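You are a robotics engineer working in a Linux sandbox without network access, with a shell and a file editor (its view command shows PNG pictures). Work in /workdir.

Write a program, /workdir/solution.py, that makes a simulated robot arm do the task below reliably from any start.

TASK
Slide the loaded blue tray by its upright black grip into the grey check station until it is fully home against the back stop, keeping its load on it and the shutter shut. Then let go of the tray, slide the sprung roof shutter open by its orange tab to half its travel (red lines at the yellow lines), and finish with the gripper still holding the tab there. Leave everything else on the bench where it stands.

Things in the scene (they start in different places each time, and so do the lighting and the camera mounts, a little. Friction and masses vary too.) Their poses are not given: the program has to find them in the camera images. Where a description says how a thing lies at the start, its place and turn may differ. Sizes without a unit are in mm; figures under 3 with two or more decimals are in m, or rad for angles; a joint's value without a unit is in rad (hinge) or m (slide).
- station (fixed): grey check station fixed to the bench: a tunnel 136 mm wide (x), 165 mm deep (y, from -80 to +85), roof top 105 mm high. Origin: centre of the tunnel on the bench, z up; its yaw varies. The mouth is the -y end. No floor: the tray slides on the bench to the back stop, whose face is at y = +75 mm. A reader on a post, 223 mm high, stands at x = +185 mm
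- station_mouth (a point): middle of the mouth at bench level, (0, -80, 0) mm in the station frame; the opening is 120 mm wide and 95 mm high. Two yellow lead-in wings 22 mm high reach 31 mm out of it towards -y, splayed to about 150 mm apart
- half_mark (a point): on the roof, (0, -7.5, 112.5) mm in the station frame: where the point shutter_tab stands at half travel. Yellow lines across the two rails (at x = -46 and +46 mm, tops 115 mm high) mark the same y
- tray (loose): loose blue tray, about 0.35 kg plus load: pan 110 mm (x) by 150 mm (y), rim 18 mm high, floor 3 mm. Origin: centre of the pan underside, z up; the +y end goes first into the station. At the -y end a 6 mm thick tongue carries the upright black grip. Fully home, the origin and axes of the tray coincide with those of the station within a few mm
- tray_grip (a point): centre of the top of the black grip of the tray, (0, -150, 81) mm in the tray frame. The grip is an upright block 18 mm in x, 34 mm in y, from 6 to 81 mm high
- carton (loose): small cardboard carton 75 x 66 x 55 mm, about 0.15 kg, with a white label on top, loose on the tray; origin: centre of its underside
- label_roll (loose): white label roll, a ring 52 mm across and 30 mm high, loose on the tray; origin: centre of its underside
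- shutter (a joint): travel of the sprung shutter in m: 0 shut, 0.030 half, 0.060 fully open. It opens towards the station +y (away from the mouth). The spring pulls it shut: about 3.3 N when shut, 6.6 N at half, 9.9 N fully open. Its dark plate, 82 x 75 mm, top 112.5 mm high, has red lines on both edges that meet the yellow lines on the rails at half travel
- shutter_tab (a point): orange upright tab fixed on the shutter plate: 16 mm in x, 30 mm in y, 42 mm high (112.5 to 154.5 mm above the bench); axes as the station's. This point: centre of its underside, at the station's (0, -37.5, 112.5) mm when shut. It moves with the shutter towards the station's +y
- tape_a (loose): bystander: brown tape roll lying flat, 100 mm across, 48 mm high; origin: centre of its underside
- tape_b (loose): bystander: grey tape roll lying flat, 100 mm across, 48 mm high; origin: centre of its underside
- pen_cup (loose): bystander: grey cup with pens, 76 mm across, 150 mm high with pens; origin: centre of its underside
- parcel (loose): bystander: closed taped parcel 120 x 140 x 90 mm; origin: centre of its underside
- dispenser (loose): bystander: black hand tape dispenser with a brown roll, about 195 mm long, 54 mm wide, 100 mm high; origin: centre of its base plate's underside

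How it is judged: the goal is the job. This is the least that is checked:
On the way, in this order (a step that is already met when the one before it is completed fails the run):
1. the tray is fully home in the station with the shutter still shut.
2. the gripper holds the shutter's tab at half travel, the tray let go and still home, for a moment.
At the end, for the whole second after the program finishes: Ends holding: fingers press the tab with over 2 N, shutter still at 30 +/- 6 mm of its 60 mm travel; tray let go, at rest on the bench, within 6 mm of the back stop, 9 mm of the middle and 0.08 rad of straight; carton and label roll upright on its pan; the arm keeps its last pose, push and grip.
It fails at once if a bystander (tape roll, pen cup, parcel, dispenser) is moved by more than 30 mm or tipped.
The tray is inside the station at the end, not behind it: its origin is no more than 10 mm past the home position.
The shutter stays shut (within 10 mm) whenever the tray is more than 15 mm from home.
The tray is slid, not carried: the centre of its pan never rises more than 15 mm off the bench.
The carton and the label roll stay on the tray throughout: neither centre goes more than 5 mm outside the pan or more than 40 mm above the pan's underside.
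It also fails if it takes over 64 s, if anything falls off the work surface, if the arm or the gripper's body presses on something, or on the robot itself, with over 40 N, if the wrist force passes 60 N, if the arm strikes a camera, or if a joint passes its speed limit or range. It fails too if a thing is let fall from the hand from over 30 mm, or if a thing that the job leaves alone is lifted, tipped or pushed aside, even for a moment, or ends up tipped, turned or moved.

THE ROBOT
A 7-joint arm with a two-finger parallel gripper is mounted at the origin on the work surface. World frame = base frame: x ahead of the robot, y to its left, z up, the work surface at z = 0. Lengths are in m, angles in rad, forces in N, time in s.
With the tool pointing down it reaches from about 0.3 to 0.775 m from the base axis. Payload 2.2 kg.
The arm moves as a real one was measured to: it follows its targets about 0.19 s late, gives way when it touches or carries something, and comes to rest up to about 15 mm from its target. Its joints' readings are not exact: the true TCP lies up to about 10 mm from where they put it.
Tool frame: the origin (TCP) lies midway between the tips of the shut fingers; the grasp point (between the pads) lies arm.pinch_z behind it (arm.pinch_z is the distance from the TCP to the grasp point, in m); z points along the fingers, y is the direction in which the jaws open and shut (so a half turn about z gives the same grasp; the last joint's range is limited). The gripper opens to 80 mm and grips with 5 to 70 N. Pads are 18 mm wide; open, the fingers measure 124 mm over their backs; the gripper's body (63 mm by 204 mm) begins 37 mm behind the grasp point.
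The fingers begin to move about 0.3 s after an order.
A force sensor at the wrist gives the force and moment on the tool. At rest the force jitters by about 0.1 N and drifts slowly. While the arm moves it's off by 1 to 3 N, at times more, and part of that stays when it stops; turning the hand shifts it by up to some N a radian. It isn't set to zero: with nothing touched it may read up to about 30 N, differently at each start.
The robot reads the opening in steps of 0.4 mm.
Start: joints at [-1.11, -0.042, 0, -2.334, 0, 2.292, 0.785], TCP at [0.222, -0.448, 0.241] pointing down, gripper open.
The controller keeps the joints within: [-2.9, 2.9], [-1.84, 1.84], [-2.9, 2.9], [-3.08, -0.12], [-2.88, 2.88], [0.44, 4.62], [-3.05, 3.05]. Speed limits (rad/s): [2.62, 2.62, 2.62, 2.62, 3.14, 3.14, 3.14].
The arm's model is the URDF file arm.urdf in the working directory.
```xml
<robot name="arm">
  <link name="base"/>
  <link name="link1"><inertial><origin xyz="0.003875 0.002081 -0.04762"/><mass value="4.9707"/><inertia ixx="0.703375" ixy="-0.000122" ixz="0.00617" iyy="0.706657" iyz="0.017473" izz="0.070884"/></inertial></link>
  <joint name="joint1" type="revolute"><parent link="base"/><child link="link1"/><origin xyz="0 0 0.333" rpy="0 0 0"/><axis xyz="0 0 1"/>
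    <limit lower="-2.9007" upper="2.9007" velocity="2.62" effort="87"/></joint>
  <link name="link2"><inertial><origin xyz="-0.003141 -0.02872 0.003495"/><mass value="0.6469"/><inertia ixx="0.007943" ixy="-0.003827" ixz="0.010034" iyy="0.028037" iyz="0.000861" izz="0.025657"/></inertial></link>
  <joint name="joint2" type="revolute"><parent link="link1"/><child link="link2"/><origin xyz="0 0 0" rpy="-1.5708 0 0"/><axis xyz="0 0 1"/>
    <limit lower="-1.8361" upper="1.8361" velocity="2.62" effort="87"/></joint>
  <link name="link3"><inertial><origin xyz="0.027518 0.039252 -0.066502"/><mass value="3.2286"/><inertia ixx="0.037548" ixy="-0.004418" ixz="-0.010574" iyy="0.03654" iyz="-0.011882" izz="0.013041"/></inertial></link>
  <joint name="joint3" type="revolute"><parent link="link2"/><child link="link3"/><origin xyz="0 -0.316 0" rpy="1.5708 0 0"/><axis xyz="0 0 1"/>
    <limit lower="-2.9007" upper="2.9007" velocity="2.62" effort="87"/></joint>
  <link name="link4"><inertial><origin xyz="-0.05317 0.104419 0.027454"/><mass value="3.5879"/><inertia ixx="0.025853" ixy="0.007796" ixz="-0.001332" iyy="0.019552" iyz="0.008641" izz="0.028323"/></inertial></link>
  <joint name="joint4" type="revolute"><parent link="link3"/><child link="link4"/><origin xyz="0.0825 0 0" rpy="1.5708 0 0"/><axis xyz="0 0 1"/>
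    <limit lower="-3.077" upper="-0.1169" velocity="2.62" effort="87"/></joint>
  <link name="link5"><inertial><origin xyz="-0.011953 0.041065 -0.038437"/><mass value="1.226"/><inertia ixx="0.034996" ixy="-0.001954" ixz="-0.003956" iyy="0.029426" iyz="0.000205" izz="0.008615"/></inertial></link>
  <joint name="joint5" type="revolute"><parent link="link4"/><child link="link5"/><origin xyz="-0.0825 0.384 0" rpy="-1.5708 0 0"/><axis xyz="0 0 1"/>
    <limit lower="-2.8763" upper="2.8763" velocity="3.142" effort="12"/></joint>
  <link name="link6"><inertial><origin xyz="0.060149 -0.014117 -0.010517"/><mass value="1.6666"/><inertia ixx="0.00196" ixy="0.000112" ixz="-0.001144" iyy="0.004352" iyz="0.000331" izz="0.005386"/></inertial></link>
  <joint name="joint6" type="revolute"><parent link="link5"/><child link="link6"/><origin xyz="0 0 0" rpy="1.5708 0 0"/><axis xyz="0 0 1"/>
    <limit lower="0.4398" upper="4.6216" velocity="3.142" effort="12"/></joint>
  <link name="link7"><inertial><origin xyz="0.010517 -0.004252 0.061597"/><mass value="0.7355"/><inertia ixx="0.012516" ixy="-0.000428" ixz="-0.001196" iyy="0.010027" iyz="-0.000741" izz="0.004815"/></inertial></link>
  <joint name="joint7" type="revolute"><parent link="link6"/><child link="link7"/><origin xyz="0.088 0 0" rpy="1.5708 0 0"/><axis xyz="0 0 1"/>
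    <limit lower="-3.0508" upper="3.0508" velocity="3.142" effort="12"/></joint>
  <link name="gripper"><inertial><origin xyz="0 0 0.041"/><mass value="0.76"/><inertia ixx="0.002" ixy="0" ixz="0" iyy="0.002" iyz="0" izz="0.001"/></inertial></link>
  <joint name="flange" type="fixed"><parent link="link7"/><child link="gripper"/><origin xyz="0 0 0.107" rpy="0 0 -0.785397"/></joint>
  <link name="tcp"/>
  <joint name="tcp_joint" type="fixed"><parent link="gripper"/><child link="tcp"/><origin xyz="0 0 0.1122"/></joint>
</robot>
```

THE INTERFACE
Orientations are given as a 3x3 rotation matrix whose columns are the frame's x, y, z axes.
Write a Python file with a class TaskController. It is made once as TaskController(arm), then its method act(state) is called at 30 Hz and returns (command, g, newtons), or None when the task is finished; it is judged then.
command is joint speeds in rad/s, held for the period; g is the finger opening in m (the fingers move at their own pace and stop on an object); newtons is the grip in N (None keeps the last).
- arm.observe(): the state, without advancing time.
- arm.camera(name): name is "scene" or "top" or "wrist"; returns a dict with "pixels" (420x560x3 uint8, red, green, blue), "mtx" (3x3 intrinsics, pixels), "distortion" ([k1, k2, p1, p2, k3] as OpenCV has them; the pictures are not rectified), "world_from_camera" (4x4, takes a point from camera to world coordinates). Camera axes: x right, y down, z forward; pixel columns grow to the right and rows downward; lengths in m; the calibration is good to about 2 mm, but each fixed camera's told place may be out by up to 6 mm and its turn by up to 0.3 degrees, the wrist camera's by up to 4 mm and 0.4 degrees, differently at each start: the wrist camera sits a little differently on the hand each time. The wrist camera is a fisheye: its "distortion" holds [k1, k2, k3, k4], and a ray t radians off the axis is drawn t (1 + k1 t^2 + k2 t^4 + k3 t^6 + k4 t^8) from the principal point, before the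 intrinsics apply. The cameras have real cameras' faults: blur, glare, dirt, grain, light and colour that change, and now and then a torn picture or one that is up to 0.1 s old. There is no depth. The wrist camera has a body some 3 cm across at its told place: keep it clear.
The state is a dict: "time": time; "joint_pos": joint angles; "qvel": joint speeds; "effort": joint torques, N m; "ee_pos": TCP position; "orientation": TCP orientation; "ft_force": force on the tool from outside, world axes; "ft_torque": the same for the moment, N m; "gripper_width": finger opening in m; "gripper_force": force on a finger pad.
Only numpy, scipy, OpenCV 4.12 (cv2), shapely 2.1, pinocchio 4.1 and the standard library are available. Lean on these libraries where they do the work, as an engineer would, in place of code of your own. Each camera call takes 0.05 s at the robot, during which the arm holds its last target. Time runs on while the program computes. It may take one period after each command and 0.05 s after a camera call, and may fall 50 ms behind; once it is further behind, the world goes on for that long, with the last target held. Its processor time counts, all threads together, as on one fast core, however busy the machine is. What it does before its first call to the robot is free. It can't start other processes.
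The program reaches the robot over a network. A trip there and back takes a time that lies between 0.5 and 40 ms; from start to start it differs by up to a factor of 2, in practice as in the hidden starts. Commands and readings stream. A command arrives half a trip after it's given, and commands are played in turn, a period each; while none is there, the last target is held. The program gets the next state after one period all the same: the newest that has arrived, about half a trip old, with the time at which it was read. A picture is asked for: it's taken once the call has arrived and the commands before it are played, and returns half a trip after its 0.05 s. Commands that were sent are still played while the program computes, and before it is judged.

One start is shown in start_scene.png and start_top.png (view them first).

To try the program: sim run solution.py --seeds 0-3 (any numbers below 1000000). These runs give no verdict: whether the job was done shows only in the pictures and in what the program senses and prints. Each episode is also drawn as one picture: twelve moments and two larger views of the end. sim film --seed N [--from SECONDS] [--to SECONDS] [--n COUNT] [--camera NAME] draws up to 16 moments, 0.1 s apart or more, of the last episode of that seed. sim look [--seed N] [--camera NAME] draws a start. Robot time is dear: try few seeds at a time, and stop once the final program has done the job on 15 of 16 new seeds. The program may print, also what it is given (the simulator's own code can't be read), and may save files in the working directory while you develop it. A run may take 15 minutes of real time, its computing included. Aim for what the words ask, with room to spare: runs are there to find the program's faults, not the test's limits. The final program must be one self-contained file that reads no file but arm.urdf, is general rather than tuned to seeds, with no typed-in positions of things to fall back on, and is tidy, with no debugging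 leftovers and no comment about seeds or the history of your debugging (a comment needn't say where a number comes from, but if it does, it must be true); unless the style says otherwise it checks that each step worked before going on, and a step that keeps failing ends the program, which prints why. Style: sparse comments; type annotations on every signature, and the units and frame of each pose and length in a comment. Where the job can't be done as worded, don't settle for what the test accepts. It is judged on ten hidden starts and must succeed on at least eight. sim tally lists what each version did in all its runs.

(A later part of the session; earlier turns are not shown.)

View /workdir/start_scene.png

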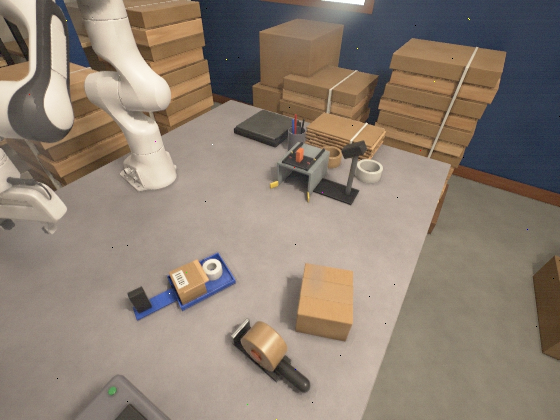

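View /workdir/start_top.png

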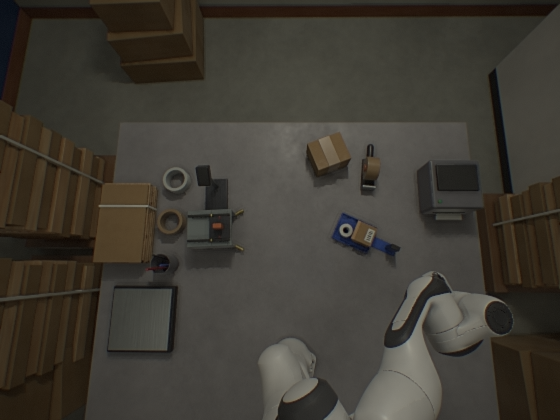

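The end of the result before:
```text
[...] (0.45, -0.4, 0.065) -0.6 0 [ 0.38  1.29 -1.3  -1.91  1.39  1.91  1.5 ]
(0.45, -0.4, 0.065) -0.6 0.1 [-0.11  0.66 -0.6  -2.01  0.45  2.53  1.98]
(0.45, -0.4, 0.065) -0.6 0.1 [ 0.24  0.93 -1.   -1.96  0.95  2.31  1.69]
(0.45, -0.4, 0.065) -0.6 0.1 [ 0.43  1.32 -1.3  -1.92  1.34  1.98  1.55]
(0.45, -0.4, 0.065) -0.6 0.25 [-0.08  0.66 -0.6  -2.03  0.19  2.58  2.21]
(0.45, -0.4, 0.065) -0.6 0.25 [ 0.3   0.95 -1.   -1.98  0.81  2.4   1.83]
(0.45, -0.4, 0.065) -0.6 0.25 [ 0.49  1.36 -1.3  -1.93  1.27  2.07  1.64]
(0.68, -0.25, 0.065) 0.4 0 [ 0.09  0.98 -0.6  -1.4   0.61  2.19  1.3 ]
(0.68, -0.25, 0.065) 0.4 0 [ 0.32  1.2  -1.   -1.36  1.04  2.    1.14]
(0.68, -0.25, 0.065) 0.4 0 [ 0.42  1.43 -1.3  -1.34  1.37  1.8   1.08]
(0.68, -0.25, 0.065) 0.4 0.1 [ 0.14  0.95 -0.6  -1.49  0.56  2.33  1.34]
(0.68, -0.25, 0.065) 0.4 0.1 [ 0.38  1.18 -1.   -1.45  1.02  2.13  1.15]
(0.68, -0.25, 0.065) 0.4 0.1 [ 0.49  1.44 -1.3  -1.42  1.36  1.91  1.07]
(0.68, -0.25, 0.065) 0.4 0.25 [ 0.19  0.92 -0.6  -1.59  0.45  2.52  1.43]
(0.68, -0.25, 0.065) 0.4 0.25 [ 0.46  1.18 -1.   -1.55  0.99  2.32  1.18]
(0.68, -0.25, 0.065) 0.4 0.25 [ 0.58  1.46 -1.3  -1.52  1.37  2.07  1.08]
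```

```bash
cd /workdir; cat > solution.py <<'E'
"""Slide the loaded tray home into the check station, then hold the shutter half open.

Lengths are in m, angles in rad, forces in N. "World" is the robot's base frame.
A planar pose is (x, y, yaw); a pose is (x, y, z, yaw, tilt about y, tilt about x).
"""
from collections import deque
from collections.abc import Callable, Generator, Sequence
from itertools import product
from typing import Any

import cv2
import numpy as np
import pinocchio as pin
import shapely
from scipy.ndimage import gaussian_filter1d, map_coordinates
from scipy.optimize import least_squares
from scipy.spatial.transform import Rotation

Array = np.ndarray
Steps = Generator[None, None, Any]  # yields once per control period
Box = tuple[float, ...]  # (x0, x1, y0, y1, z0, z1), m, in its owner's frame
Layer = tuple[str, float, list[tuple[float, ...]]]  # cue, height (m), (x0, x1, y0, y1, weight)

# Tray frame, m.
PAN = (-0.055, 0.055, -0.075, 0.075, 0.0, 0.018)
TONGUE = (-0.020, 0.020, -0.175, -0.075, 0.0, 0.006)
GRIP = (-0.009, 0.009, -0.167, -0.133, 0.006, 0.081)
SHUT_FINGERS = (-0.033, 0.033, -0.163, -0.137, 0.06, 0.11)
GRIP_TCP = np.array([0.0, -0.150, 0.064])  # keeps the hand's body above the bystanders
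TRAY_LOOKOUTS = ((0.0, -0.085, 0.19), (0.03, -0.06, 0.23))  # TCP

# Station frame, m.
TUNNEL = (-0.068, 0.068, -0.080, 0.085, 0.0, 0.105)
READER = (0.068, 0.215, -0.050, 0.050, 0.0, 0.223)
WING = ((0.060, -0.080), (0.075, -0.111), (0.081, -0.108), (0.068, -0.080))
MOUTH_Y = -0.080
TAB_TCP = np.array([0.0, -0.0375, 0.128])
STATION_LOOKOUTS = ((0.0, -0.090, 0.20), (-0.03, -0.075, 0.235))  # TCP
HALF_TRAVEL = 0.030
# Painted marks: cue, centre (m), search radius (m), uncertainty (m), moves with the shutter.
MARKS = [(cue, (side * x, y, z), radius, sigma, moves)
         for cue, (x, y, z), radius, sigma, moves in (
             ("yellow", (0.046, -0.0075, 0.115), 0.009, 0.0004, False),
             ("red", (0.035, -0.0375, 0.1125), 0.009, 0.0006, True),
             ("yellow", (0.070, -0.0945, 0.016), 0.022, 0.0015, False))
         for side in (-1, 1)]

# Bystanders that stand near the tray's way, each in its own frame, m.
PARCEL = (-0.060, 0.060, -0.070, 0.070, 0.0, 0.090)
DISPENSER = (-0.075, 0.140, -0.037, 0.037, 0.0, 0.100)  # about its roll, with a margin

# Templates for the fixed cameras, each in its thing's frame.
TRAY_TEMPLATE: list[Layer] = [
    ("blue", 0.01, [(*PAN[:4], 2), (-0.075, 0.075, -0.095, 0.095, -1),
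                    (*TONGUE[:4], 0.5), (-0.06, 0.06, -0.18, -0.075, -0.5)])]
STATION_TEMPLATE: list[Layer] = [
    ("red", 0.14, [(-0.008, 0.008, -0.0525, -0.0225, 1)]),
    ("warm", 0.112, [(*TUNNEL[:4], -1)]),
    ("yellow", 0.015, [(-0.078, -0.062, -0.111, -0.085, 1), (0.062, 0.078, -0.111, -0.085, 1),
                       (-0.1, 0.1, -0.13, -0.08, -2)])]
PARCEL_TEMPLATE: list[Layer] = [("warm", 0.07, [(*PARCEL[:4], 2), (-0.09, 0.09, -0.1, 0.1, -2)])]
DISPENSER_TEMPLATE: list[Layer] = [
    ("warm", 0.06, [(-0.04, 0.04, -0.024, 0.024, 1.5), (-0.06, 0.06, -0.05, 0.05, -1.5)]),
    ("dark", 0.03, [(0.06, 0.12, -0.012, 0.012, 1), (0.06, 0.12, -0.04, 0.04, -1),
                    (-0.065, -0.045, -0.025, 0.025, 0.3)])]
CUE_FULL_SCALE = {"blue": 0.3, "red": 0.4, "yellow": 0.25, "warm": 0.3, "dark": 1.0}
CELL = 0.004  # m
GRID_X, GRID_Y = np.arange(0.25, 0.92, CELL), np.arange(-0.52, 0.52, CELL)  # world, m
FINGER_ROW = 305  # the hand fills the wrist picture below this row

DT = 1 / 30  # s
LAG_STEPS = 7  # periods from a command to the reading that shows it
STIFFNESS = 1100.0  # of the arm at the TCP, N/m
TRIM_GAIN = 2.0  # 1/s
TRIM_LIMIT = np.array([0.025] * 3 + [0.06] * 3)  # m, rad
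MAX_JOINT_SPEED = 2.0  # rad/s
MAX_FORCE = 30.0  # N
MAX_LOOK_REACH = 0.71  # m from the base axis
# At zero yaw the hand points down, its jaws along world x and its camera towards world -y.
HAND_DOWN = np.array([[0.0, -1.0, 0.0], [-1.0, 0.0, 0.0], [0.0, 0.0, -1.0]])
GRIP_LEAN = 0.09  # rad; raises the trailing wrist camera while the tray is held
SAFE_CLEARANCE, MIN_CLEARANCE = 0.030, 0.002  # from the tray to a bystander, m


class TaskError(Exception):
    """A step failed and the job cannot go on."""


def turn(yaw: float) -> Array:
    return Rotation.from_euler("z", yaw).as_matrix()


def to_world(pose: Array, points: Any) -> Array:
    """Points (m) from the frame of a world pose to the world."""
    return Rotation.from_euler("ZYX", pose[3:6]).apply(points) + pose[:3]


def to_local(pose: Array, points: Any) -> Array:
    """Points (m) from the world to the frame of a world pose."""
    return Rotation.from_euler("ZYX", pose[3:6]).inv().apply(points - pose[:3])


def planar_in(frame: Array, pose: Array) -> Array:
    """Planar pose (m, rad) of one world pose in the levelled frame of another."""
    return np.r_[((pose[:3] - frame[:3]) @ turn(frame[3]))[:2], pose[3] - frame[3]]


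def corners(box: Box) -> Array:
    return np.array(list(product(box[0:2], box[2:4], box[4:6])))


def ease(u: float) -> float:
    return u * u * (3 - 2 * u)


class View:
    """Pictures from one camera at rest, merged and split into colour cues."""

    def __init__(self, shots: Sequence[dict], fisheye: bool) -> None:
        self.fisheye = fisheye
        self.mtx = np.asarray(shots[-1]["mtx"], float)
        self.distortion = np.asarray(shots[-1]["distortion"], float)
        self.pose = np.asarray(shots[-1]["world_from_camera"], float)
        image = np.median([shot["pixels"] for shot in shots], axis=0).astype(np.float32)
        image = cv2.GaussianBlur(image, (0, 0), 1.2 if fisheye else 0.6)
        bench = image[:FINGER_ROW:4, ::4] if fisheye else self.plan(image, 0.0)
        grey = np.maximum(np.median(bench.reshape(-1, 3), axis=0), 1.0)
        r, g, b = cv2.split(np.log(image / grey + 0.15))
        self.cues = {"blue": b - np.maximum(r, g), "warm": r - b, "dark": -g,
                     "red": r - g - 0.3 * np.maximum(g - b, 0),
                     "yellow": g - b - 0.8 * np.abs(r - g)}

    def project(self, points: Array) -> Array:
        """World points (m) to pixels (column, row)."""
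        local = (points.reshape(-1, 1, 3) - self.pose[:3, 3]) @ self.pose[:3, :3]
        model = cv2.fisheye if self.fisheye else cv2
        pixels = model.projectPoints(local, np.zeros(3), np.zeros(3), self.mtx, self.distortion)[0]
        return pixels.reshape(*points.shape[:-1], 2)

    def sample(self, cue: str, pixels: Array) -> Array:
        return map_coordinates(self.cues[cue], [pixels[..., 1], pixels[..., 0]],
                               order=1, mode="nearest")

    def plan(self, image: Array, height: float) -> Array:
        """A fixed camera's image resampled on the world grid at a height (m)."""
        cells = np.float32(list(product((0, len(GRID_X)), (0, len(GRID_Y)))))
        world = np.c_[cells * CELL + (GRID_X[0], GRID_Y[0]), np.full(4, height)]
        warp = cv2.getPerspectiveTransform(np.float32(self.project(world)), cells)
        return cv2.warpPerspective(image, warp, (len(GRID_X), len(GRID_Y)))


def template_kernel(rects: list[tuple[float, ...]], yaw: float) -> Array:
    reach = max(np.hypot(*np.abs(rect[:4]).reshape(2, 2).max(axis=1)) for rect in rects)
    half = int(reach / CELL) + 1
    x, y = np.meshgrid(*[np.arange(-half, half + 1) * CELL] * 2)
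    u, v = np.cos(yaw) * x + np.sin(yaw) * y, np.cos(yaw) * y - np.sin(yaw) * x
    kernel = np.zeros(x.shape, np.float32)
    for x0, x1, y0, y1, weight in rects:
        cover = (np.clip(np.minimum(u - x0, x1 - u) / CELL + 0.5, 0, 1)
                 * np.clip(np.minimum(v - y0, y1 - v) / CELL + 0.5, 0, 1))
        kernel += weight * cover / cover.sum()
    return kernel


def locate(views: Sequence[View], template: list[Layer], max_yaw: float, name: str) -> Array:
    """Rough world pose (m, rad) of a thing. The first view places it; the others only vote."""
    plans = [[np.clip(view.plan(view.cues[cue], z) / CUE_FULL_SCALE[cue], 0, 1)
              for cue, z, _ in template] for view in views]
    best, pose = -np.inf, np.zeros(6)
    for yaw in np.arange(-max_yaw, max_yaw, 0.1):
        kernels = [template_kernel(rects, yaw) for _, _, rects in template]
        scores = [sum(cv2.filter2D(layer, -1, kernel) for layer, kernel in zip(layers, kernels))
                  for layers in plans]
        total = scores[0] + sum(cv2.dilate(score, np.ones((9, 9))) for score in scores[1:])
        _, score, _, (i, j) = cv2.minMaxLoc(total / len(views))
        if score > best:
            best, pose = score, np.array([GRID_X[i], GRID_Y[j], 0.0, yaw, 0.0, 0.0])
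    if best < 0.15:
        raise TaskError(f"the fixed cameras do not show the {name}")
    return pose


def silhouette(view: View, pose: Array, boxes: Sequence[Box],
               occluders: Sequence[Box]) -> tuple[Array, Array]:
    """Visible outline of some boxes: points in their frame (m) and outward image normals."""
    eye = to_local(pose, view.pose[:3, 3])
    hulls = {box: shapely.MultiPoint(view.project(to_world(pose, corners(box)))).convex_hull
             for box in (*boxes, *occluders)}
    points, normals = [], []
    for box, k, a, b in product(boxes, range(3), (0, 1), (0, 1)):
        bounds, i, j = np.reshape(box, (3, 2)), (k + 1) % 3, (k + 2) % 3
        facing = [(eye[n] > bounds[n, side]) == side for n, side in ((i, a), (j, b))]
        along = np.arange(bounds[k, 0] + 0.005, bounds[k, 1] - 0.004, 0.004)
        if facing[0] == facing[1] or len(along) < 2:
            continue
        edge = np.empty((len(along), 3))
        edge[:, k], edge[:, i], edge[:, j] = along, bounds[i, a], bounds[j, b]
        pixels = view.project(to_world(pose, edge))
        normal = np.gradient(pixels, axis=0)[:, ::-1] * (1, -1)
        normal /= np.linalg.norm(normal, axis=1, keepdims=True)
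        normal *= np.sign(np.sum(normal * (pixels - hulls[box].centroid.coords[0]), axis=1))[:, None]
        hidden = shapely.union_all([hull for other, hull in hulls.items() if other != box])
        seen = ~shapely.dwithin(hidden, shapely.points(pixels), 5.0)
        seen &= np.all((pixels > 6) & (pixels < (553, FINGER_ROW)), axis=1)
        points.append(edge[seen])
        normals.append(normal[seen])
    return np.vstack(points), np.vstack(normals)


def fit_outline(view: View, cue: str, guess: Array, spread: Array, boxes: Sequence[Box],
                occluders: Sequence[Box] = ()) -> tuple[Array, float]:
    """World pose (m, rad) of coloured boxes, and the share of their outline that agrees."""
    pose, agreement = guess, 0.0
    for reach in (32, 16, 8, 6):  # pixels
        points, normals = silhouette(view, pose, boxes, occluders)
        if len(points) < 10:
            return guess, 0.0
        pixels = view.project(to_world(pose, points))
        offsets = np.arange(-reach, reach + 0.1, 0.25)
        profiles = view.sample(cue, pixels[:, None] + offsets[:, None] * normals[:, None])
        fall = -4 * gaussian_filter1d(profiles, 5, axis=1, order=1, mode="nearest")
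        edges = pixels + offsets[fall.argmax(axis=1), None] * normals
        sharp = fall.max(axis=1) > 0.008

        def misses(p: Array) -> Array:
            return np.sum((view.project(to_world(p, points)) - edges) * normals, axis=1)[sharp]

        pose = least_squares(lambda p: np.r_[misses(p) * 4 / reach, (p - guess) / spread], pose,
                             loss="soft_l1", x_scale=spread, max_nfev=15).x
        agreement = np.sum(np.abs(misses(pose)) < 2.5) / len(points)
    return pose, agreement


def mark_points(travel: float) -> Array:
    """Centres of the painted marks in the station frame (m) at a shutter travel (m)."""
    return np.array([np.add(centre, (0, travel * moves, 0)) for _, centre, _, _, moves in MARKS])


def align_marks(view: View, guess: Array) -> Array:
    """World pose (m, rad) near a rough one at which the shut station's marks lie on their colours."""
    shifts = np.array(list(product(*[np.arange(-0.03, 0.031, 0.002)] * 2, [0.0])))
    best, pose = -np.inf, guess
    for yaw in np.arange(-0.2, 0.21, 0.025):
        turned = guess + (0, 0, 0, yaw, 0, 0)
        pixels = view.project(to_world(turned, mark_points(0.0))[:, None] + shifts)
        scores = sum(np.sqrt(np.clip(view.sample(mark[0], at) - 0.04, 0, 0.5))
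                     for mark, at in zip(MARKS, pixels))
        if scores.max() > best:
            best, pose = scores.max(), turned + np.r_[shifts[scores.argmax()], 0, 0, 0]
    return pose


def blob_centre(view: View, cue: str, pixel: Array, radius: float) -> Array:
    """Centre (pixels) of the patch of colour near a pixel, or NaN if there is none."""
    span = np.arange(-int(radius), int(radius) + 1)
    window = np.round(pixel) + np.dstack(np.meshgrid(span, span))
    values = view.sample(cue, window)
    values -= np.percentile(values, 35)
    if values.max() < 0.06:
        return np.full(2, np.nan)
    weights = np.maximum(values - 0.4 * values.max(), 0)
    labels = cv2.connectedComponents(np.uint8(weights > 0))[1]
    weights *= labels == np.bincount(labels.ravel(), weights.ravel()).argmax()
    return np.tensordot(weights, window, 2) / weights.sum()


def fit_station(view: View, guess: Array, travel: float) -> tuple[Array, float] | None:
    """World pose (m, rad) of the station and travel of its shutter (m), from the marks."""
    start = np.r_[guess, travel]
    spread = np.array([0.02, 0.02, 0.008, 0.1, 0.008, 0.008, 0.02])
    sigma = np.array([mark[3] for mark in MARKS])
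    fit = start
    for _ in range(2):
        world = to_world(fit, mark_points(fit[6]))
        scale = view.mtx[0, 0] / np.linalg.norm(world - view.pose[:3, 3], axis=1)  # pixels per m
        found = np.array([blob_centre(view, mark[0], pixel, mark[2] * s)
                          for mark, pixel, s in zip(MARKS, view.project(world), scale)])

        def misses(p: Array) -> Array:
            return (view.project(to_world(p, mark_points(p[6]))) - found) / (scale * sigma)[:, None]

        fit = least_squares(lambda p: np.r_[np.nan_to_num(misses(p)).ravel(), (p - start) / spread],
                            fit, loss="soft_l1", x_scale=spread, max_nfev=25).x
    good = np.linalg.norm(misses(fit), axis=1) < 4
    if good.sum() < 4 or not good[:2].any() or not good[2:4].any():
        return None
    return fit[:6], fit[6]


def footprints(boxes: Sequence[Box], planar: Array) -> Array:
    """Outline of some boxes on the bench at each of a number of planar poses (m, rad)."""
    outline = shapely.union_all([shapely.box(b[0], b[2], b[1], b[3]) for b in boxes]).exterior
    ring = shapely.get_coordinates(outline) @ (1, 1j)
    x, y, yaw = np.atleast_2d(planar).T[:, :, None]
    placed = x + 1j * y + ring * np.exp(1j * yaw)
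    return shapely.polygons(np.dstack([placed.real, placed.imag]))


def path_length(path: Array) -> Array:
    """Running length (m) of a path of planar tray poses, turns counted at the grip's radius."""
    return np.r_[0, np.cumsum(np.linalg.norm(np.diff(path, axis=0) * (1, 1, 0.15), axis=1))]


def entry_path(angle: float, play: float) -> Array:
    """Planar tray poses (station frame; m, rad) from just outside the wings to nearly home.

    The tray starts at an angle and straightens as it goes in, using up `play` (m) of the
    tunnel's spare width.
    """
    depth = np.arange(-0.055, 0.1401, 0.005)  # of the tray's nose behind the mouth
    slant = np.minimum(abs(angle), play / np.maximum(depth, 1e-6))
    yaw = np.sign(angle) * slant * np.interp(depth, (0.10, 0.14), (1, 0))
    nose_x = -np.tan(yaw) * (np.minimum(depth, depth / 2) + PAN[1] * np.abs(np.sin(yaw)) / 2)
    return np.c_[nose_x + PAN[3] * np.sin(yaw), MOUTH_Y + depth - PAN[3] * np.cos(yaw), yaw]


def plan_slide(start: Array, bystanders: shapely.Geometry) -> tuple[list[Array], float]:
    """Legs of planar tray poses (station frame; m, rad) and their clearance from bystanders (m).

    The last leg is the entry. A straight entry is preferred, a slanted one dodges bystanders.
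    """
    station = shapely.union_all([footprints([TUNNEL, READER], np.zeros(3))[0], shapely.Polygon(WING),
                                 shapely.Polygon(np.array(WING) * (-1, 1))])
    entries = [(0.0, 0.0), *product((-0.4, -0.3, -0.2, -0.1, -0.05, 0.1, 0.2, 0.3), (0.005, 0.009))]
    detours = [(0, 0, 0), (0, -0.03, 0), (0, -0.06, 0), (-0.05, 0, 0), (0.05, 0, 0)]
    best, plan = np.inf, None
    for angle, play in entries:
        entry = entry_path(angle, play)
        entry_gaps = shapely.distance(footprints([PAN, TONGUE, SHUT_FINGERS], entry), bystanders)
        for detour, run_up in product(detours, (0.0, 0.04)):
            lined_up = entry[0] + run_up * np.array([np.sin(angle), -np.cos(angle), 0])
            stops = [start, start + detour, lined_up, entry[0]]
            legs = [np.linspace(a, b, 16) for a, b in zip(stops, stops[1:]) if np.any(a != b)]
            path = np.vstack(legs)
            shapes, moved = footprints([PAN, TONGUE, SHUT_FINGERS], path), path_length(path)
            gaps, walls = shapely.distance(shapes, bystanders), shapely.distance(shapes, station)
            if walls.min() == 0:
                continue
            crowding = max(0, SAFE_CLEARANCE - entry_gaps.min(),
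                           np.max(np.minimum(SAFE_CLEARANCE, gaps[0] + 0.2 * moved) - gaps))
            grazing = max(0, np.max(np.minimum(0.012, walls[0] + 0.2 * moved) - walls))
            cost = (crowding + 0.7 * grazing + 0.01 * abs(angle) + 0.4 * play
                    + 0.01 * moved[-1] + 0.0005 * len(legs))
            if cost < best:
                best, plan = cost, ([*legs, entry], min(gaps.min(), entry_gaps.min()))
    if plan is None or plan[1] < MIN_CLEARANCE:
        raise TaskError("the tray cannot reach the mouth without pushing a bystander")
    return plan


class Hand:
    """Cartesian servo. A hand pose is the TCP's world (x, y, z) in m, then yaw and lean in rad.

    An integral trim cancels the joints' friction. Along the axes named in `give` it follows
    the measured force instead.
    """

    def __init__(self) -> None:
        self.model = pin.buildModelFromUrdf("arm.urdf")
        self.data = self.model.createData()
        self.tcp = self.model.getFrameId("tcp")
        self.opening, self.squeeze = 0.08, 40.0  # m, N
        self.trim = np.zeros(6)  # world; m, rad
        self.trimming = True
        self.give = np.zeros(3)  # per axis of the yawed frame: 0 holds position, 1 holds force
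        self.wanted_force = np.zeros(3)  # on the tool, yawed frame, N
        self.forces: deque[Array] = deque(maxlen=6)
        self.history: deque[Array] = deque(maxlen=LAG_STEPS)
        self.state: dict = {}

    def sense(self, state: dict) -> None:
        first = not self.state
        self.state = state
        self.forces.append(np.array(state["ft_force"]))
        if first:
            self.joints = np.array(state["joint_pos"])
            self.swivel = self.joints[2]
            self.goal = self.measured()
            self.history.append(self.goal)
            self.zero_force()

    def zero_force(self) -> None:
        self.force_zero = np.mean(self.forces, axis=0)

    def force(self) -> Array:
        """Smoothed force on the tool (N) along the jaws, ahead and up."""
        return (np.mean(self.forces, axis=0) - self.force_zero) @ turn(self.goal[3])

    def measured(self) -> Array:
        yaw, roll, _ = Rotation.from_matrix(self.state["orientation"] @ HAND_DOWN.T).as_euler("ZXY")
        return np.r_[self.state["ee_pos"], yaw, -roll]

    @staticmethod
    def attitude(pose: Array) -> Array:
        return Rotation.from_euler("ZX", (pose[3], -pose[4])).as_matrix() @ HAND_DOWN

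    def solve(self, position: Array, attitude: Array, swivel: float, joints: Array) -> Array:
        """Joint angles for a TCP world position (m) and attitude, with joint 3 at `swivel`."""
        for _ in range(50):
            pin.framesForwardKinematics(self.model, self.data, joints)
            tcp = self.data.oMf[self.tcp]
            error = np.r_[position - tcp.translation, pin.log3(attitude @ tcp.rotation.T),
                          swivel - joints[2]]
            if np.abs(error).max() < 1e-5:
                return joints
            jacobian = pin.computeFrameJacobian(self.model, self.data, joints, self.tcp,
                                                pin.LOCAL_WORLD_ALIGNED)
            step = np.linalg.solve(np.vstack([jacobian, np.eye(7)[2]]), error)
            joints = joints + step * min(1.0, 0.3 / np.abs(step).max())
        raise TaskError(f"{np.round(position, 3)} is out of reach")

    def in_range(self, joints: Array, margin: float) -> bool:
        return bool(np.all(joints > self.model.lowerPositionLimit + margin)
                    and np.all(joints < self.model.upperPositionLimit - margin))

    def choose_swivel(self, poses: Sequence[Array]) -> float:
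        """Least elbow swivel (rad) that keeps the joints well in range at all the hand poses."""
        for swivel in np.arange(-0.5, -1.45, -0.1):
            seed = np.array([-swivel, 0.4, swivel, -2.2, 0.3, 2.4, 2.0])
            if all(self.in_range(self.solve(p[:3], self.attitude(p), swivel, seed), 0.2)
                   for p in poses):
                return swivel
        raise TaskError("the wrist cannot turn far enough for this layout")

    def command(self) -> tuple[Array, float, float]:
        if np.linalg.norm(self.force()) > MAX_FORCE:
            raise TaskError("the hand has run into something")
        if self.trimming:
            due, axes = self.history[0], turn(self.goal[3])
            lag = (due[:3] - self.state["ee_pos"]) @ axes
            shift = (1 - self.give) * lag + self.give * (self.force() - self.wanted_force) / STIFFNESS
            twist = pin.log3(self.attitude(due) @ np.transpose(self.state["orientation"]))
            self.trim = np.clip(self.trim + TRIM_GAIN * DT * np.r_[axes @ shift, twist],
                                -TRIM_LIMIT, TRIM_LIMIT)
        self.history.append(self.goal)
        target = self.solve(self.goal[:3] + self.trim[:3],
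                            pin.exp3(self.trim[3:]) @ self.attitude(self.goal),
                            self.swivel, self.joints)
        if not self.in_range(target, 0.02):
            raise TaskError("a joint is at the end of its range")
        speeds = (target - self.joints) / DT
        speeds /= max(1.0, np.abs(speeds).max() / MAX_JOINT_SPEED)
        self.joints = self.joints + speeds * DT
        return speeds, self.opening, self.squeeze

    def comply(self, give: Sequence[float], force: Sequence[float] = (0, 0, 0)) -> None:
        self.give, self.wanted_force = np.array(give, float), np.array(force, float)

    def rebase(self) -> None:
        """Make the present position the goal without moving the joints' targets."""
        self.trim[:3] += self.goal[:3] - self.state["ee_pos"]
        self.goal = np.r_[self.state["ee_pos"], self.goal[3:]]
        self.history.extend([self.goal] * LAG_STEPS)

    def wait(self, seconds: float) -> Steps:
        for _ in range(round(seconds / DT)):
            yield

    def hold_still(self, seconds: float) -> Steps:
        self.trimming = False
        yield from self.wait(seconds)
        self.trimming = True

    def move(self, pose: Array, speed: float, swivel: float | None = None) -> Steps:
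        """Straight line to a hand pose at a mean speed (m/s)."""
        start, swivels = self.goal, (self.swivel, self.swivel if swivel is None else swivel)
        seconds = max(0.6, np.linalg.norm(pose[:3] - start[:3]) / speed, abs(pose[3] - start[3]) / 0.7)
        for u in np.linspace(0, 1, round(seconds / DT) + 1)[1:]:
            self.goal = start + (pose - start) * ease(u)
            self.swivel = np.interp(ease(u), (0, 1), swivels)
            yield

    def grasp(self, width: float, squeeze: float) -> Steps:
        """Shut the fingers; returns whether they stopped on something of this width (m)."""
        self.zero_force()
        self.opening, self.squeeze = 0.0, squeeze
        self.comply((0.8, 0, 0))
        for _ in range(round(2.5 / DT)):
            yield
            if self.state["gripper_width"] < width + 0.004 and self.state["gripper_force"] > squeeze / 2:
                break
        yield from self.wait(0.3)
        self.rebase()
        return self.holds(width)

    def holds(self, width: float) -> bool:
        return abs(self.state["gripper_width"] - width) < 0.004 and self.state["gripper_force"] > 4

    def release(self) -> Steps:
        self.opening = 0.08
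        for _ in range(round(2.0 / DT)):
            yield from self.hold_still(DT)
            if self.state["gripper_width"] > 0.045:
                self.comply((0, 0, 0))
                return
        raise TaskError("the fingers do not open")


def hand_pose(thing: Array, point: Any, lean: float = 0.0) -> Array:
    """Hand pose in line with a thing at a world pose, the TCP at a point (m) of its frame."""
    return np.r_[to_world(thing, point), thing[3], lean]


class TaskController:
    def __init__(self, arm: Any) -> None:
        self.arm = arm
        self.hand = Hand()
        self.steps = self.job()
        self.swivel = 0.0  # rad, of the elbow for the whole job
        self.station, self.tray = np.zeros(6), np.zeros(6)  # world poses
        self.held_at, self.held_yaw = GRIP_TCP, 0.0  # TCP in the tray frame as seen; m, rad

    def act(self, state: dict) -> tuple[Array, float, float] | None:
        self.hand.sense(state)
        try:
            next(self.steps)
            return self.hand.command()
        except StopIteration:
            print("Done: the tray is home and the shutter is held at half travel.")
        except TaskError as error:
            print(f"Stopped: {error}.")
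        return None

    def job(self) -> Steps:
        bystanders = yield from self.survey()
        plan_slide(planar_in(self.station, self.tray), bystanders)
        yield from self.take_tray()
        legs, clearance = plan_slide(planar_in(self.station, self.tray), bystanders)
        print(f"Sliding in at {legs[-1][0, 2]:.2f} rad, {clearance * 1e3:.0f} mm from bystanders.")
        yield from self.slide_home(legs, careful=clearance < SAFE_CLEARANCE / 2)
        yield from self.leave_tray()
        yield from self.take_tab()
        yield from self.open_shutter()

    def view(self, name: str) -> View:
        return View([self.arm.camera(name) for _ in range(3)], fisheye=name == "wrist")

    def look(self) -> Steps:
        yield from self.hand.wait(0.2)
        yield from self.hand.hold_still(0.4)
        return self.view("wrist")

    def inspect(self, lookouts: Sequence[Array], measure: Callable[[View], Any], name: str) -> Steps:
        """Try a measurement from one hand pose after another until it gives a result."""
        for lookout in lookouts:
            yield from self.hand.move(lookout, 0.28, self.swivel)
            result = measure((yield from self.look()))
            if result is not None:
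                return result
        raise TaskError(f"the wrist camera cannot make out the {name}")

    def survey(self) -> Steps:
        """Find everything; returns the bystanders' outline in the station frame (m)."""
        views = [self.view("top"), self.view("scene")]
        self.station = locate(views, STATION_TEMPLATE, 0.8, "station")
        self.tray = locate(views, TRAY_TEMPLATE, 1.2, "tray")
        parcel = locate(views[:1], PARCEL_TEMPLATE, np.pi / 4, "parcel")
        dispenser = locate(views[:1], DISPENSER_TEMPLATE, np.pi, "dispenser")
        station_lookouts = [hand_pose(self.station, point) for point in STATION_LOOKOUTS]
        tray_lookouts = [hand_pose(self.tray, point) for point in TRAY_LOOKOUTS]
        self.swivel = self.hand.choose_swivel([
            *station_lookouts, *tray_lookouts, hand_pose(self.tray, GRIP_TCP, GRIP_LEAN),
            hand_pose(self.station, GRIP_TCP, GRIP_LEAN),
            hand_pose(self.station, TAB_TCP + (0, HALF_TRAVEL, 0))])
        self.station, _ = yield from self.inspect(station_lookouts, self.see_station, "station")

        parcel_lookouts = []
        for height in (0.24, 0.28):  # TCP, world, m
            spot = parcel[:2] + (-0.04, 0.03)
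            spot *= min(1.0, MAX_LOOK_REACH / np.linalg.norm(spot))
            parcel_lookouts.append(np.r_[spot, height, self.station[3], 0.0])
        parcel = yield from self.inspect(parcel_lookouts, lambda v: self.see_parcel(v, parcel), "parcel")

        rough_tray = self.tray
        self.tray = yield from self.inspect(tray_lookouts, self.see_tray, "tray")
        dispenser[:2] += self.tray[:2] - rough_tray[:2]
        return shapely.union(footprints([PARCEL], planar_in(self.station, parcel))[0],
                             footprints([DISPENSER], planar_in(self.station, dispenser))[0])

    def see_station(self, view: View) -> tuple[Array, float] | None:
        return fit_station(view, align_marks(view, self.station), 0.0)

    def see_parcel(self, view: View, guess: Array) -> Array | None:
        guess = np.r_[guess[:2], self.station[2], guess[3:]]
        spread = np.array([0.03, 0.03, 0.003, 0.3, 0.003, 0.003])
        fits = [fit_outline(view, "warm", guess + (0, 0, 0, yaw, 0, 0), spread, [PARCEL])
                for yaw in (0, np.pi / 2)]
        pose, agreement = max(fits, key=lambda fit: fit[1])
        return pose if agreement > 0.6 else None

    def see_tray(self, view: View) -> Array | None:
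        spread = np.array([0.03, 0.03, 0.005, 0.2, 0.003, 0.003])
        pose, agreement = fit_outline(view, "blue", self.tray, spread, [PAN, TONGUE], [GRIP])
        return pose if agreement > 0.5 else None

    def take_tray(self) -> Steps:
        hand = self.hand
        for _ in range(2):
            hand.opening = 0.055
            yield from hand.move(hand_pose(self.tray, GRIP_TCP + (0, 0, 0.06), GRIP_LEAN), 0.12)
            yield from hand.move(hand_pose(self.tray, GRIP_TCP, GRIP_LEAN), 0.07)
            yield from hand.wait(0.7)
            if (yield from hand.grasp(GRIP[1] - GRIP[0], 60.0)):
                hand.comply((0, 0, 0.6), (0, 0, 1.5))
                if self.see_held_tray((yield from self.look())):
                    return
            yield from hand.release()
            yield from hand.move(hand.goal + (0, 0, 0.06, 0, 0), 0.1)
            lookouts = [hand_pose(self.tray, point) for point in TRAY_LOOKOUTS]
            self.tray = yield from self.inspect(lookouts, self.see_tray, "tray")
        raise TaskError("the fingers do not get hold of the tray's grip")

    def see_held_tray(self, view: View) -> bool:
        """Measure where the tray sits in the hand, which also cancels the camera's mounting error."""
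        now = self.hand.measured()
        guess = np.r_[(now[:3] - turn(now[3]) @ GRIP_TCP)[:2], self.tray[2], now[3], 0.0, 0.0]
        spread = np.array([0.01, 0.01, 0.001, 0.003, 0.001, 0.001])
        pose, agreement = fit_outline(view, "blue", guess, spread, [TONGUE], [GRIP, PAN])
        held_at = (now[:3] - pose[:3]) @ turn(pose[3])
        if agreement < 0.5 or np.abs(held_at - GRIP_TCP).max() > 0.012:
            return False
        self.tray, self.held_at, self.held_yaw = pose, held_at, now[3] - pose[3]
        return True

    def tray_in_station(self) -> Array:
        """Planar pose (m, rad) of the held tray in the station frame."""
        now = self.hand.measured()
        yaw = now[3] - self.held_yaw
        return planar_in(self.station, np.r_[now[:3] - turn(yaw) @ self.held_at, yaw])

    def aim_tray(self, planar: Array) -> None:
        """Set the hand's goal so that the held tray is at a planar pose (station frame; m, rad)."""
        yaw = self.station[3] + planar[2]
        tcp = self.station[:3] + turn(self.station[3]) @ np.r_[planar[:2], 0] + turn(yaw) @ self.held_at
        self.hand.goal = np.r_[tcp[:2], self.hand.goal[2], yaw + self.held_yaw, GRIP_LEAN]

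    def slide(self, path: Array, speed: float) -> Steps:
        """Follow planar tray poses (station frame) at a mean speed (m/s); False if blocked."""
        length = path_length(path)
        for u in np.linspace(0, 1, round(max(0.5, length[-1] / speed) / DT) + 1)[1:]:
            self.aim_tray(np.array([np.interp(ease(u) * length[-1], length, axis) for axis in path.T]))
            yield
            if not self.hand.holds(GRIP[1] - GRIP[0]):
                raise TaskError("the tray's grip has slipped out of the fingers")
            if np.linalg.norm(self.hand.force()[:2]) > 16:
                return False
        return True

    def slide_home(self, legs: list[Array], careful: bool) -> Steps:
        *approach, entry = legs
        for leg in approach:
            if not (yield from self.slide(leg, 0.06 if careful else 0.08)):
                raise TaskError("the tray is blocked on its way to the station")
        for _ in range(2):
            yield from self.hand.wait(0.6)
            self.hand.comply((0.25, 0, 0.6), (0, 0, 1.5))
            if (yield from self.slide(entry, 0.03 if careful else 0.05)):
                if (yield from self.press_home(entry[-1, 1])):
                    return
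            self.hand.rebase()
            now = self.tray_in_station()
            yield from self.slide(np.vstack([now, entry[entry[:, 1] < now[1]][::-1], entry[0]]), 0.05)
        raise TaskError("the tray jams before it is home")

    def press_home(self, start_y: float) -> Steps:
        """Creep on from start_y (station frame, m); returns whether the back stop was felt."""
        hand = self.hand
        hand.comply((0.5, 0, 0.6), (0, 0, 1.5))
        recent: deque[float] = deque(maxlen=10)
        for y in np.arange(start_y, 0.025, 0.014 * DT):
            self.aim_tray(np.array([0.0, y, 0.0]))
            yield
            recent.append(self.tray_in_station()[1])
            if -hand.force()[1] > 10 and len(recent) == recent.maxlen and np.ptp(recent) < 0.001:
                break
        else:
            return False
        hand.rebase()
        hand.comply((0.8, 1, 0.8), (0, -4.0, 1.0))
        yield from hand.wait(0.6)
        return abs(self.tray_in_station()[1]) < 0.010

    def leave_tray(self) -> Steps:
        """Let go, rise, and check by eye that the tray is home and the shutter shut."""
        hand = self.hand
        yield from hand.release()
        yield from hand.move(np.r_[hand.goal[:2], self.station[2] + 0.17, hand.goal[3], 0.0], 0.12)
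        lookouts = [hand_pose(self.station, point) for point in STATION_LOOKOUTS]
        self.station, travel, tray = yield from self.inspect(lookouts, self.see_docked, "docked tray")
        print(f"Tray {-tray[1] * 1e3:.1f} mm short of home, {tray[0] * 1e3:.1f} mm off the middle, "
              f"{tray[2]:.3f} rad off straight; shutter at {travel * 1e3:.1f} mm.")
        if np.any(np.abs(tray) > (0.008, 0.005, 0.07)) or abs(travel) > 0.005:
            raise TaskError("the tray is not home with the shutter shut")

    def see_docked(self, view: View) -> tuple[Array, float, Array] | None:
        """Station's world pose, shutter's travel and tray's planar pose in the station (m, rad)."""
        seen = self.see_station(view)
        if seen is None:
            return None
        station, travel = seen
        spread = np.array([0.02, 0.02, 0.001, 0.05, 0.001, 0.001])
        tray, agreement = fit_outline(view, "blue", station, spread, [TONGUE], [GRIP, PAN, TUNNEL])
        return (station, travel, planar_in(station, tray)) if agreement > 0.5 else None

    def take_tab(self) -> Steps:
        hand = self.hand
        tab = TAB_TCP + (self.held_at[0], 0, 0)
        for _ in range(2):
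            hand.opening = 0.05
            yield from hand.move(hand_pose(self.station, tab + (0, 0, 0.05)), 0.08)
            yield from hand.wait(0.3)
            yield from hand.move(hand_pose(self.station, tab), 0.05)
            yield from hand.wait(0.7)
            if (yield from hand.grasp(0.016, 40.0)):
                return
            yield from hand.release()
            yield from hand.move(hand.goal + (0, 0, 0.06, 0, 0), 0.1)
            lookouts = [hand_pose(self.station, point) for point in STATION_LOOKOUTS]
            self.station, _ = yield from self.inspect(lookouts, self.see_station, "station")
        raise TaskError("the fingers do not get hold of the shutter's tab")

    def open_shutter(self) -> Steps:
        hand = self.hand
        ahead = turn(self.station[3])[:, 1]
        hand.comply((0.6, 0, 0.6))
        shut_at, travel = hand.goal[:3] @ ahead, 0.0  # the TCP along the rails, m
        for _ in range(4):
            step = shut_at + HALF_TRAVEL - hand.goal[:3] @ ahead
            yield from hand.move(hand.goal + np.r_[step * ahead, 0, 0], 0.02)
            yield from hand.wait(0.9)
            view = yield from self.look()
            if not hand.holds(0.016):
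                raise TaskError("the tab has slipped out of the fingers")
            here = hand.measured()[:3] @ ahead
            seen = fit_station(view, self.station, here - shut_at)
            if seen is None:
                continue
            travel = seen[1]
            print(f"Shutter at {travel * 1e3:.1f} mm.")
            if abs(travel - HALF_TRAVEL) < 0.0015:
                return
            shut_at = here - travel
        raise TaskError("the red lines could not be seen to meet the yellow ones")
E
cat > t3.py <<'E'
import pickle,glob,time,cv2,numpy as np
from solution import *
np.set_printoptions(precision=4,suppress=True,linewidth=150)
def draw(v,im,pose,boxes,occ=()):
    p,n=silhouette(v,pose,boxes,occ)
    for x in v.project(to_world(pose,p)): cv2.circle(im,tuple(np.int32(np.round(x))),1,(0,255,0),-1)
def drawm(v,im,pose,tr):
    for x in v.project(to_world(pose,mark_points(tr))): cv2.drawMarker(im,tuple(np.int32(np.round(x))),(0,255,0),0,7)
if __name__=='__main__':
  rows=[]
  for f in sorted(glob.glob('data/p_*')):
    log,pics=pickle.load(open(f,'rb')); P={(p[0],p[1]):p for p in pics}
    t=time.process_time()
    vs=[View(P['start',n][2],False) for n in('top','scene')]
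    st=locate(vs,STATION_TEMPLATE,.8,'s');tr=locate(vs,TRAY_TEMPLATE,1.2,'t');pa=locate(vs[:1],PARCEL_TEMPLATE,np.pi/4,'p');di=locate(vs[:1],DISPENSER_TEMPLATE,np.pi,'d')
    print(st,tr,pa,di,time.process_time()-t,sep='\n')
    c=TaskController(None); row=[]
    for tag in('st_hi','st_mid','st_mouth'):
        t=time.process_time();v=View(P[tag,'wrist'][2],True); c.station=st; r=c.see_station(v); print(tag,r,time.process_time()-t)
        im=P[tag,'wrist'][2][0]['pixels'][...,::-1].copy()
        if r:
            drawm(v,im,*r); W=to_world(r[0],mark_points(r[1])); sc=367/np.linalg.norm(W-v.pose[:3,3],axis=1)
            print(np.array([(blob_centre(v,m[0],p,m[2]*s)-p)/s*1e3 for m,p,s in zip(MARKS,v.project(W),sc)]).round(1).ravel())
    row.append(im)
    for tag in('tray_hi','tray_mid','tray_lo'):
        t=time.process_time();v=View(P[tag,'wrist'][2],True); r=fit_outline(v,'blue',tr,np.array([0.03, 0.03, 0.005, 0.2, 0.003, 0.003]),[PAN,TONGUE],[GRIP]); print(tag,r,time.process_time()-t)
        im=P[tag,'wrist'][2][0]['pixels'][...,::-1].copy(); draw(v,im,r[0],[PAN,TONGUE],[GRIP])
    row.append(im); c.tray=r[0]
    for tag in('grip','side'):
        c.hand.sense(P[tag,'wrist'][3]); v=View(P[tag,'wrist'][2],True); print(tag,c.see_held_tray(v),c.held_at,c.held_yaw)
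    im=P[tag,'wrist'][2][0]['pixels'][...,::-1].copy(); draw(v,im,c.tray,[TONGUE],[GRIP,PAN]); row.append(im); rows.append(np.hstack(row))
  cv2.imwrite('m.png',np.vstack(rows))
E
OMP_NUM_THREADS=1 python3 t3.py
```

View /workdir/m.png

```text
[ 0.498  0.26   0.    -0.2    0.     0.   ]
[ 0.474 -0.148  0.    -0.5    0.     0.   ]
[ 0.746  -0.144   0.      0.2146  0.      0.    ]
[ 0.71   -0.328   0.     -0.0416  0.      0.    ]
0.654069014
st_hi (array([ 0.5007,  0.2512,  0.0059, -0.2369, -0.0008, -0.0372]), np.float64(0.00018010041753749843)) 0.059672358000000036
[-0.6  0.   0.6  0.1  0.7  0.1 -0.6 -0.1  3.2 -0.9 -4.6 -1.5]
st_mid (array([ 0.501 ,  0.2545,  0.0067, -0.2345, -0.0006, -0.0063]), np.float64(3.466989118414228e-05)) 0.056308626000000084
[-0.5 -0.   0.4  0.   1.2  0.1 -1.1 -0.   2.1 -0.3 -2.9 -0.5]
st_mouth (array([ 0.5016,  0.2513,  0.0114, -0.2337,  0.0012,  0.0022]), np.float64(0.0006334337362954722)) 0.04884049999999984
[-0.1 -0.2  nan  nan  2.1  0.  -0.8  0.1  2.7  1.3 -0.3  1.1]
tray_hi (array([ 0.4721, -0.156 ,  0.0083, -0.4929,  0.    , -0.0008]), np.float64(1.0)) 0.040701802000000065
tray_mid (array([ 0.472 , -0.1543,  0.0088, -0.491 ,  0.    , -0.0007]), np.float64(0.9834710743801653)) 0.03989423100000011
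tray_lo (array([ 0.4704, -0.1545,  0.0043, -0.4914, -0.0006, -0.0005]), np.float64(1.0)) 0.035937357999999975
grip True [-0.0009 -0.1417  0.0555] 0.00041667040160942026
side True [-0.001  -0.1415  0.0546] 0.0003426696013013597
[0.598 0.28  0.    0.3   0.    0.   ]
[ 0.478 -0.116  0.    -0.2    0.     0.   ]
[ 0.818  -0.132   0.     -0.1854  0.      0.    ]
[ 0.694  -0.292   0.     -0.0416  0.      0.    ]
0.618640726
st_hi (array([ 0.6229,  0.2524,  0.009 ,  0.2815, -0.0023, -0.1486]), np.float64(0.00022844833648171976)) 0.060043918999999946
[-0.6  0.1  0.4  0.1  1.1  0.1 -0.3 -0.1  0.5 -5.  -2.  -4.1]
st_mid (array([ 0.617 ,  0.2682,  0.0083,  0.2869, -0.0019, -0.0031]), np.float64(-5.064513571237553e-05)) 0.054303892000000076
[-0.3 -0.   0.2  0.   2.1  0.1 -0.6 -0.   0.9  0.1 -2.8 -0.3]
st_mouth (array([ 0.6163,  0.268 ,  0.0079,  0.29  , -0.0019, -0.0022]), np.float64(-0.00015922375369667612)) 0.050198248999999695
[-0.3 -0.1  0.2  0.   2.2  0.1 -0.6  0.   0.8  0.3 -2.  -0.2]
tray_hi (array([ 0.4916, -0.1323,  0.0085, -0.1564, -0.0004, -0.    ]), np.float64(1.0)) 0.045583964999999615
tray_mid (array([ 0.4944, -0.1071,  0.0089, -0.1569, -0.    , -0.0008]), np.float64(0.8373983739837398)) 0.04497894499999999
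tray_lo (array([ 0.5043, -0.1445, -0.0002, -0.4919,  0.0001,  0.    ]), np.float64(0.2786885245901639)) 0.04623245500000017
grip False [ 0.    -0.15   0.064] 0.0
side False [ 0.    -0.15   0.064] 0.0
```

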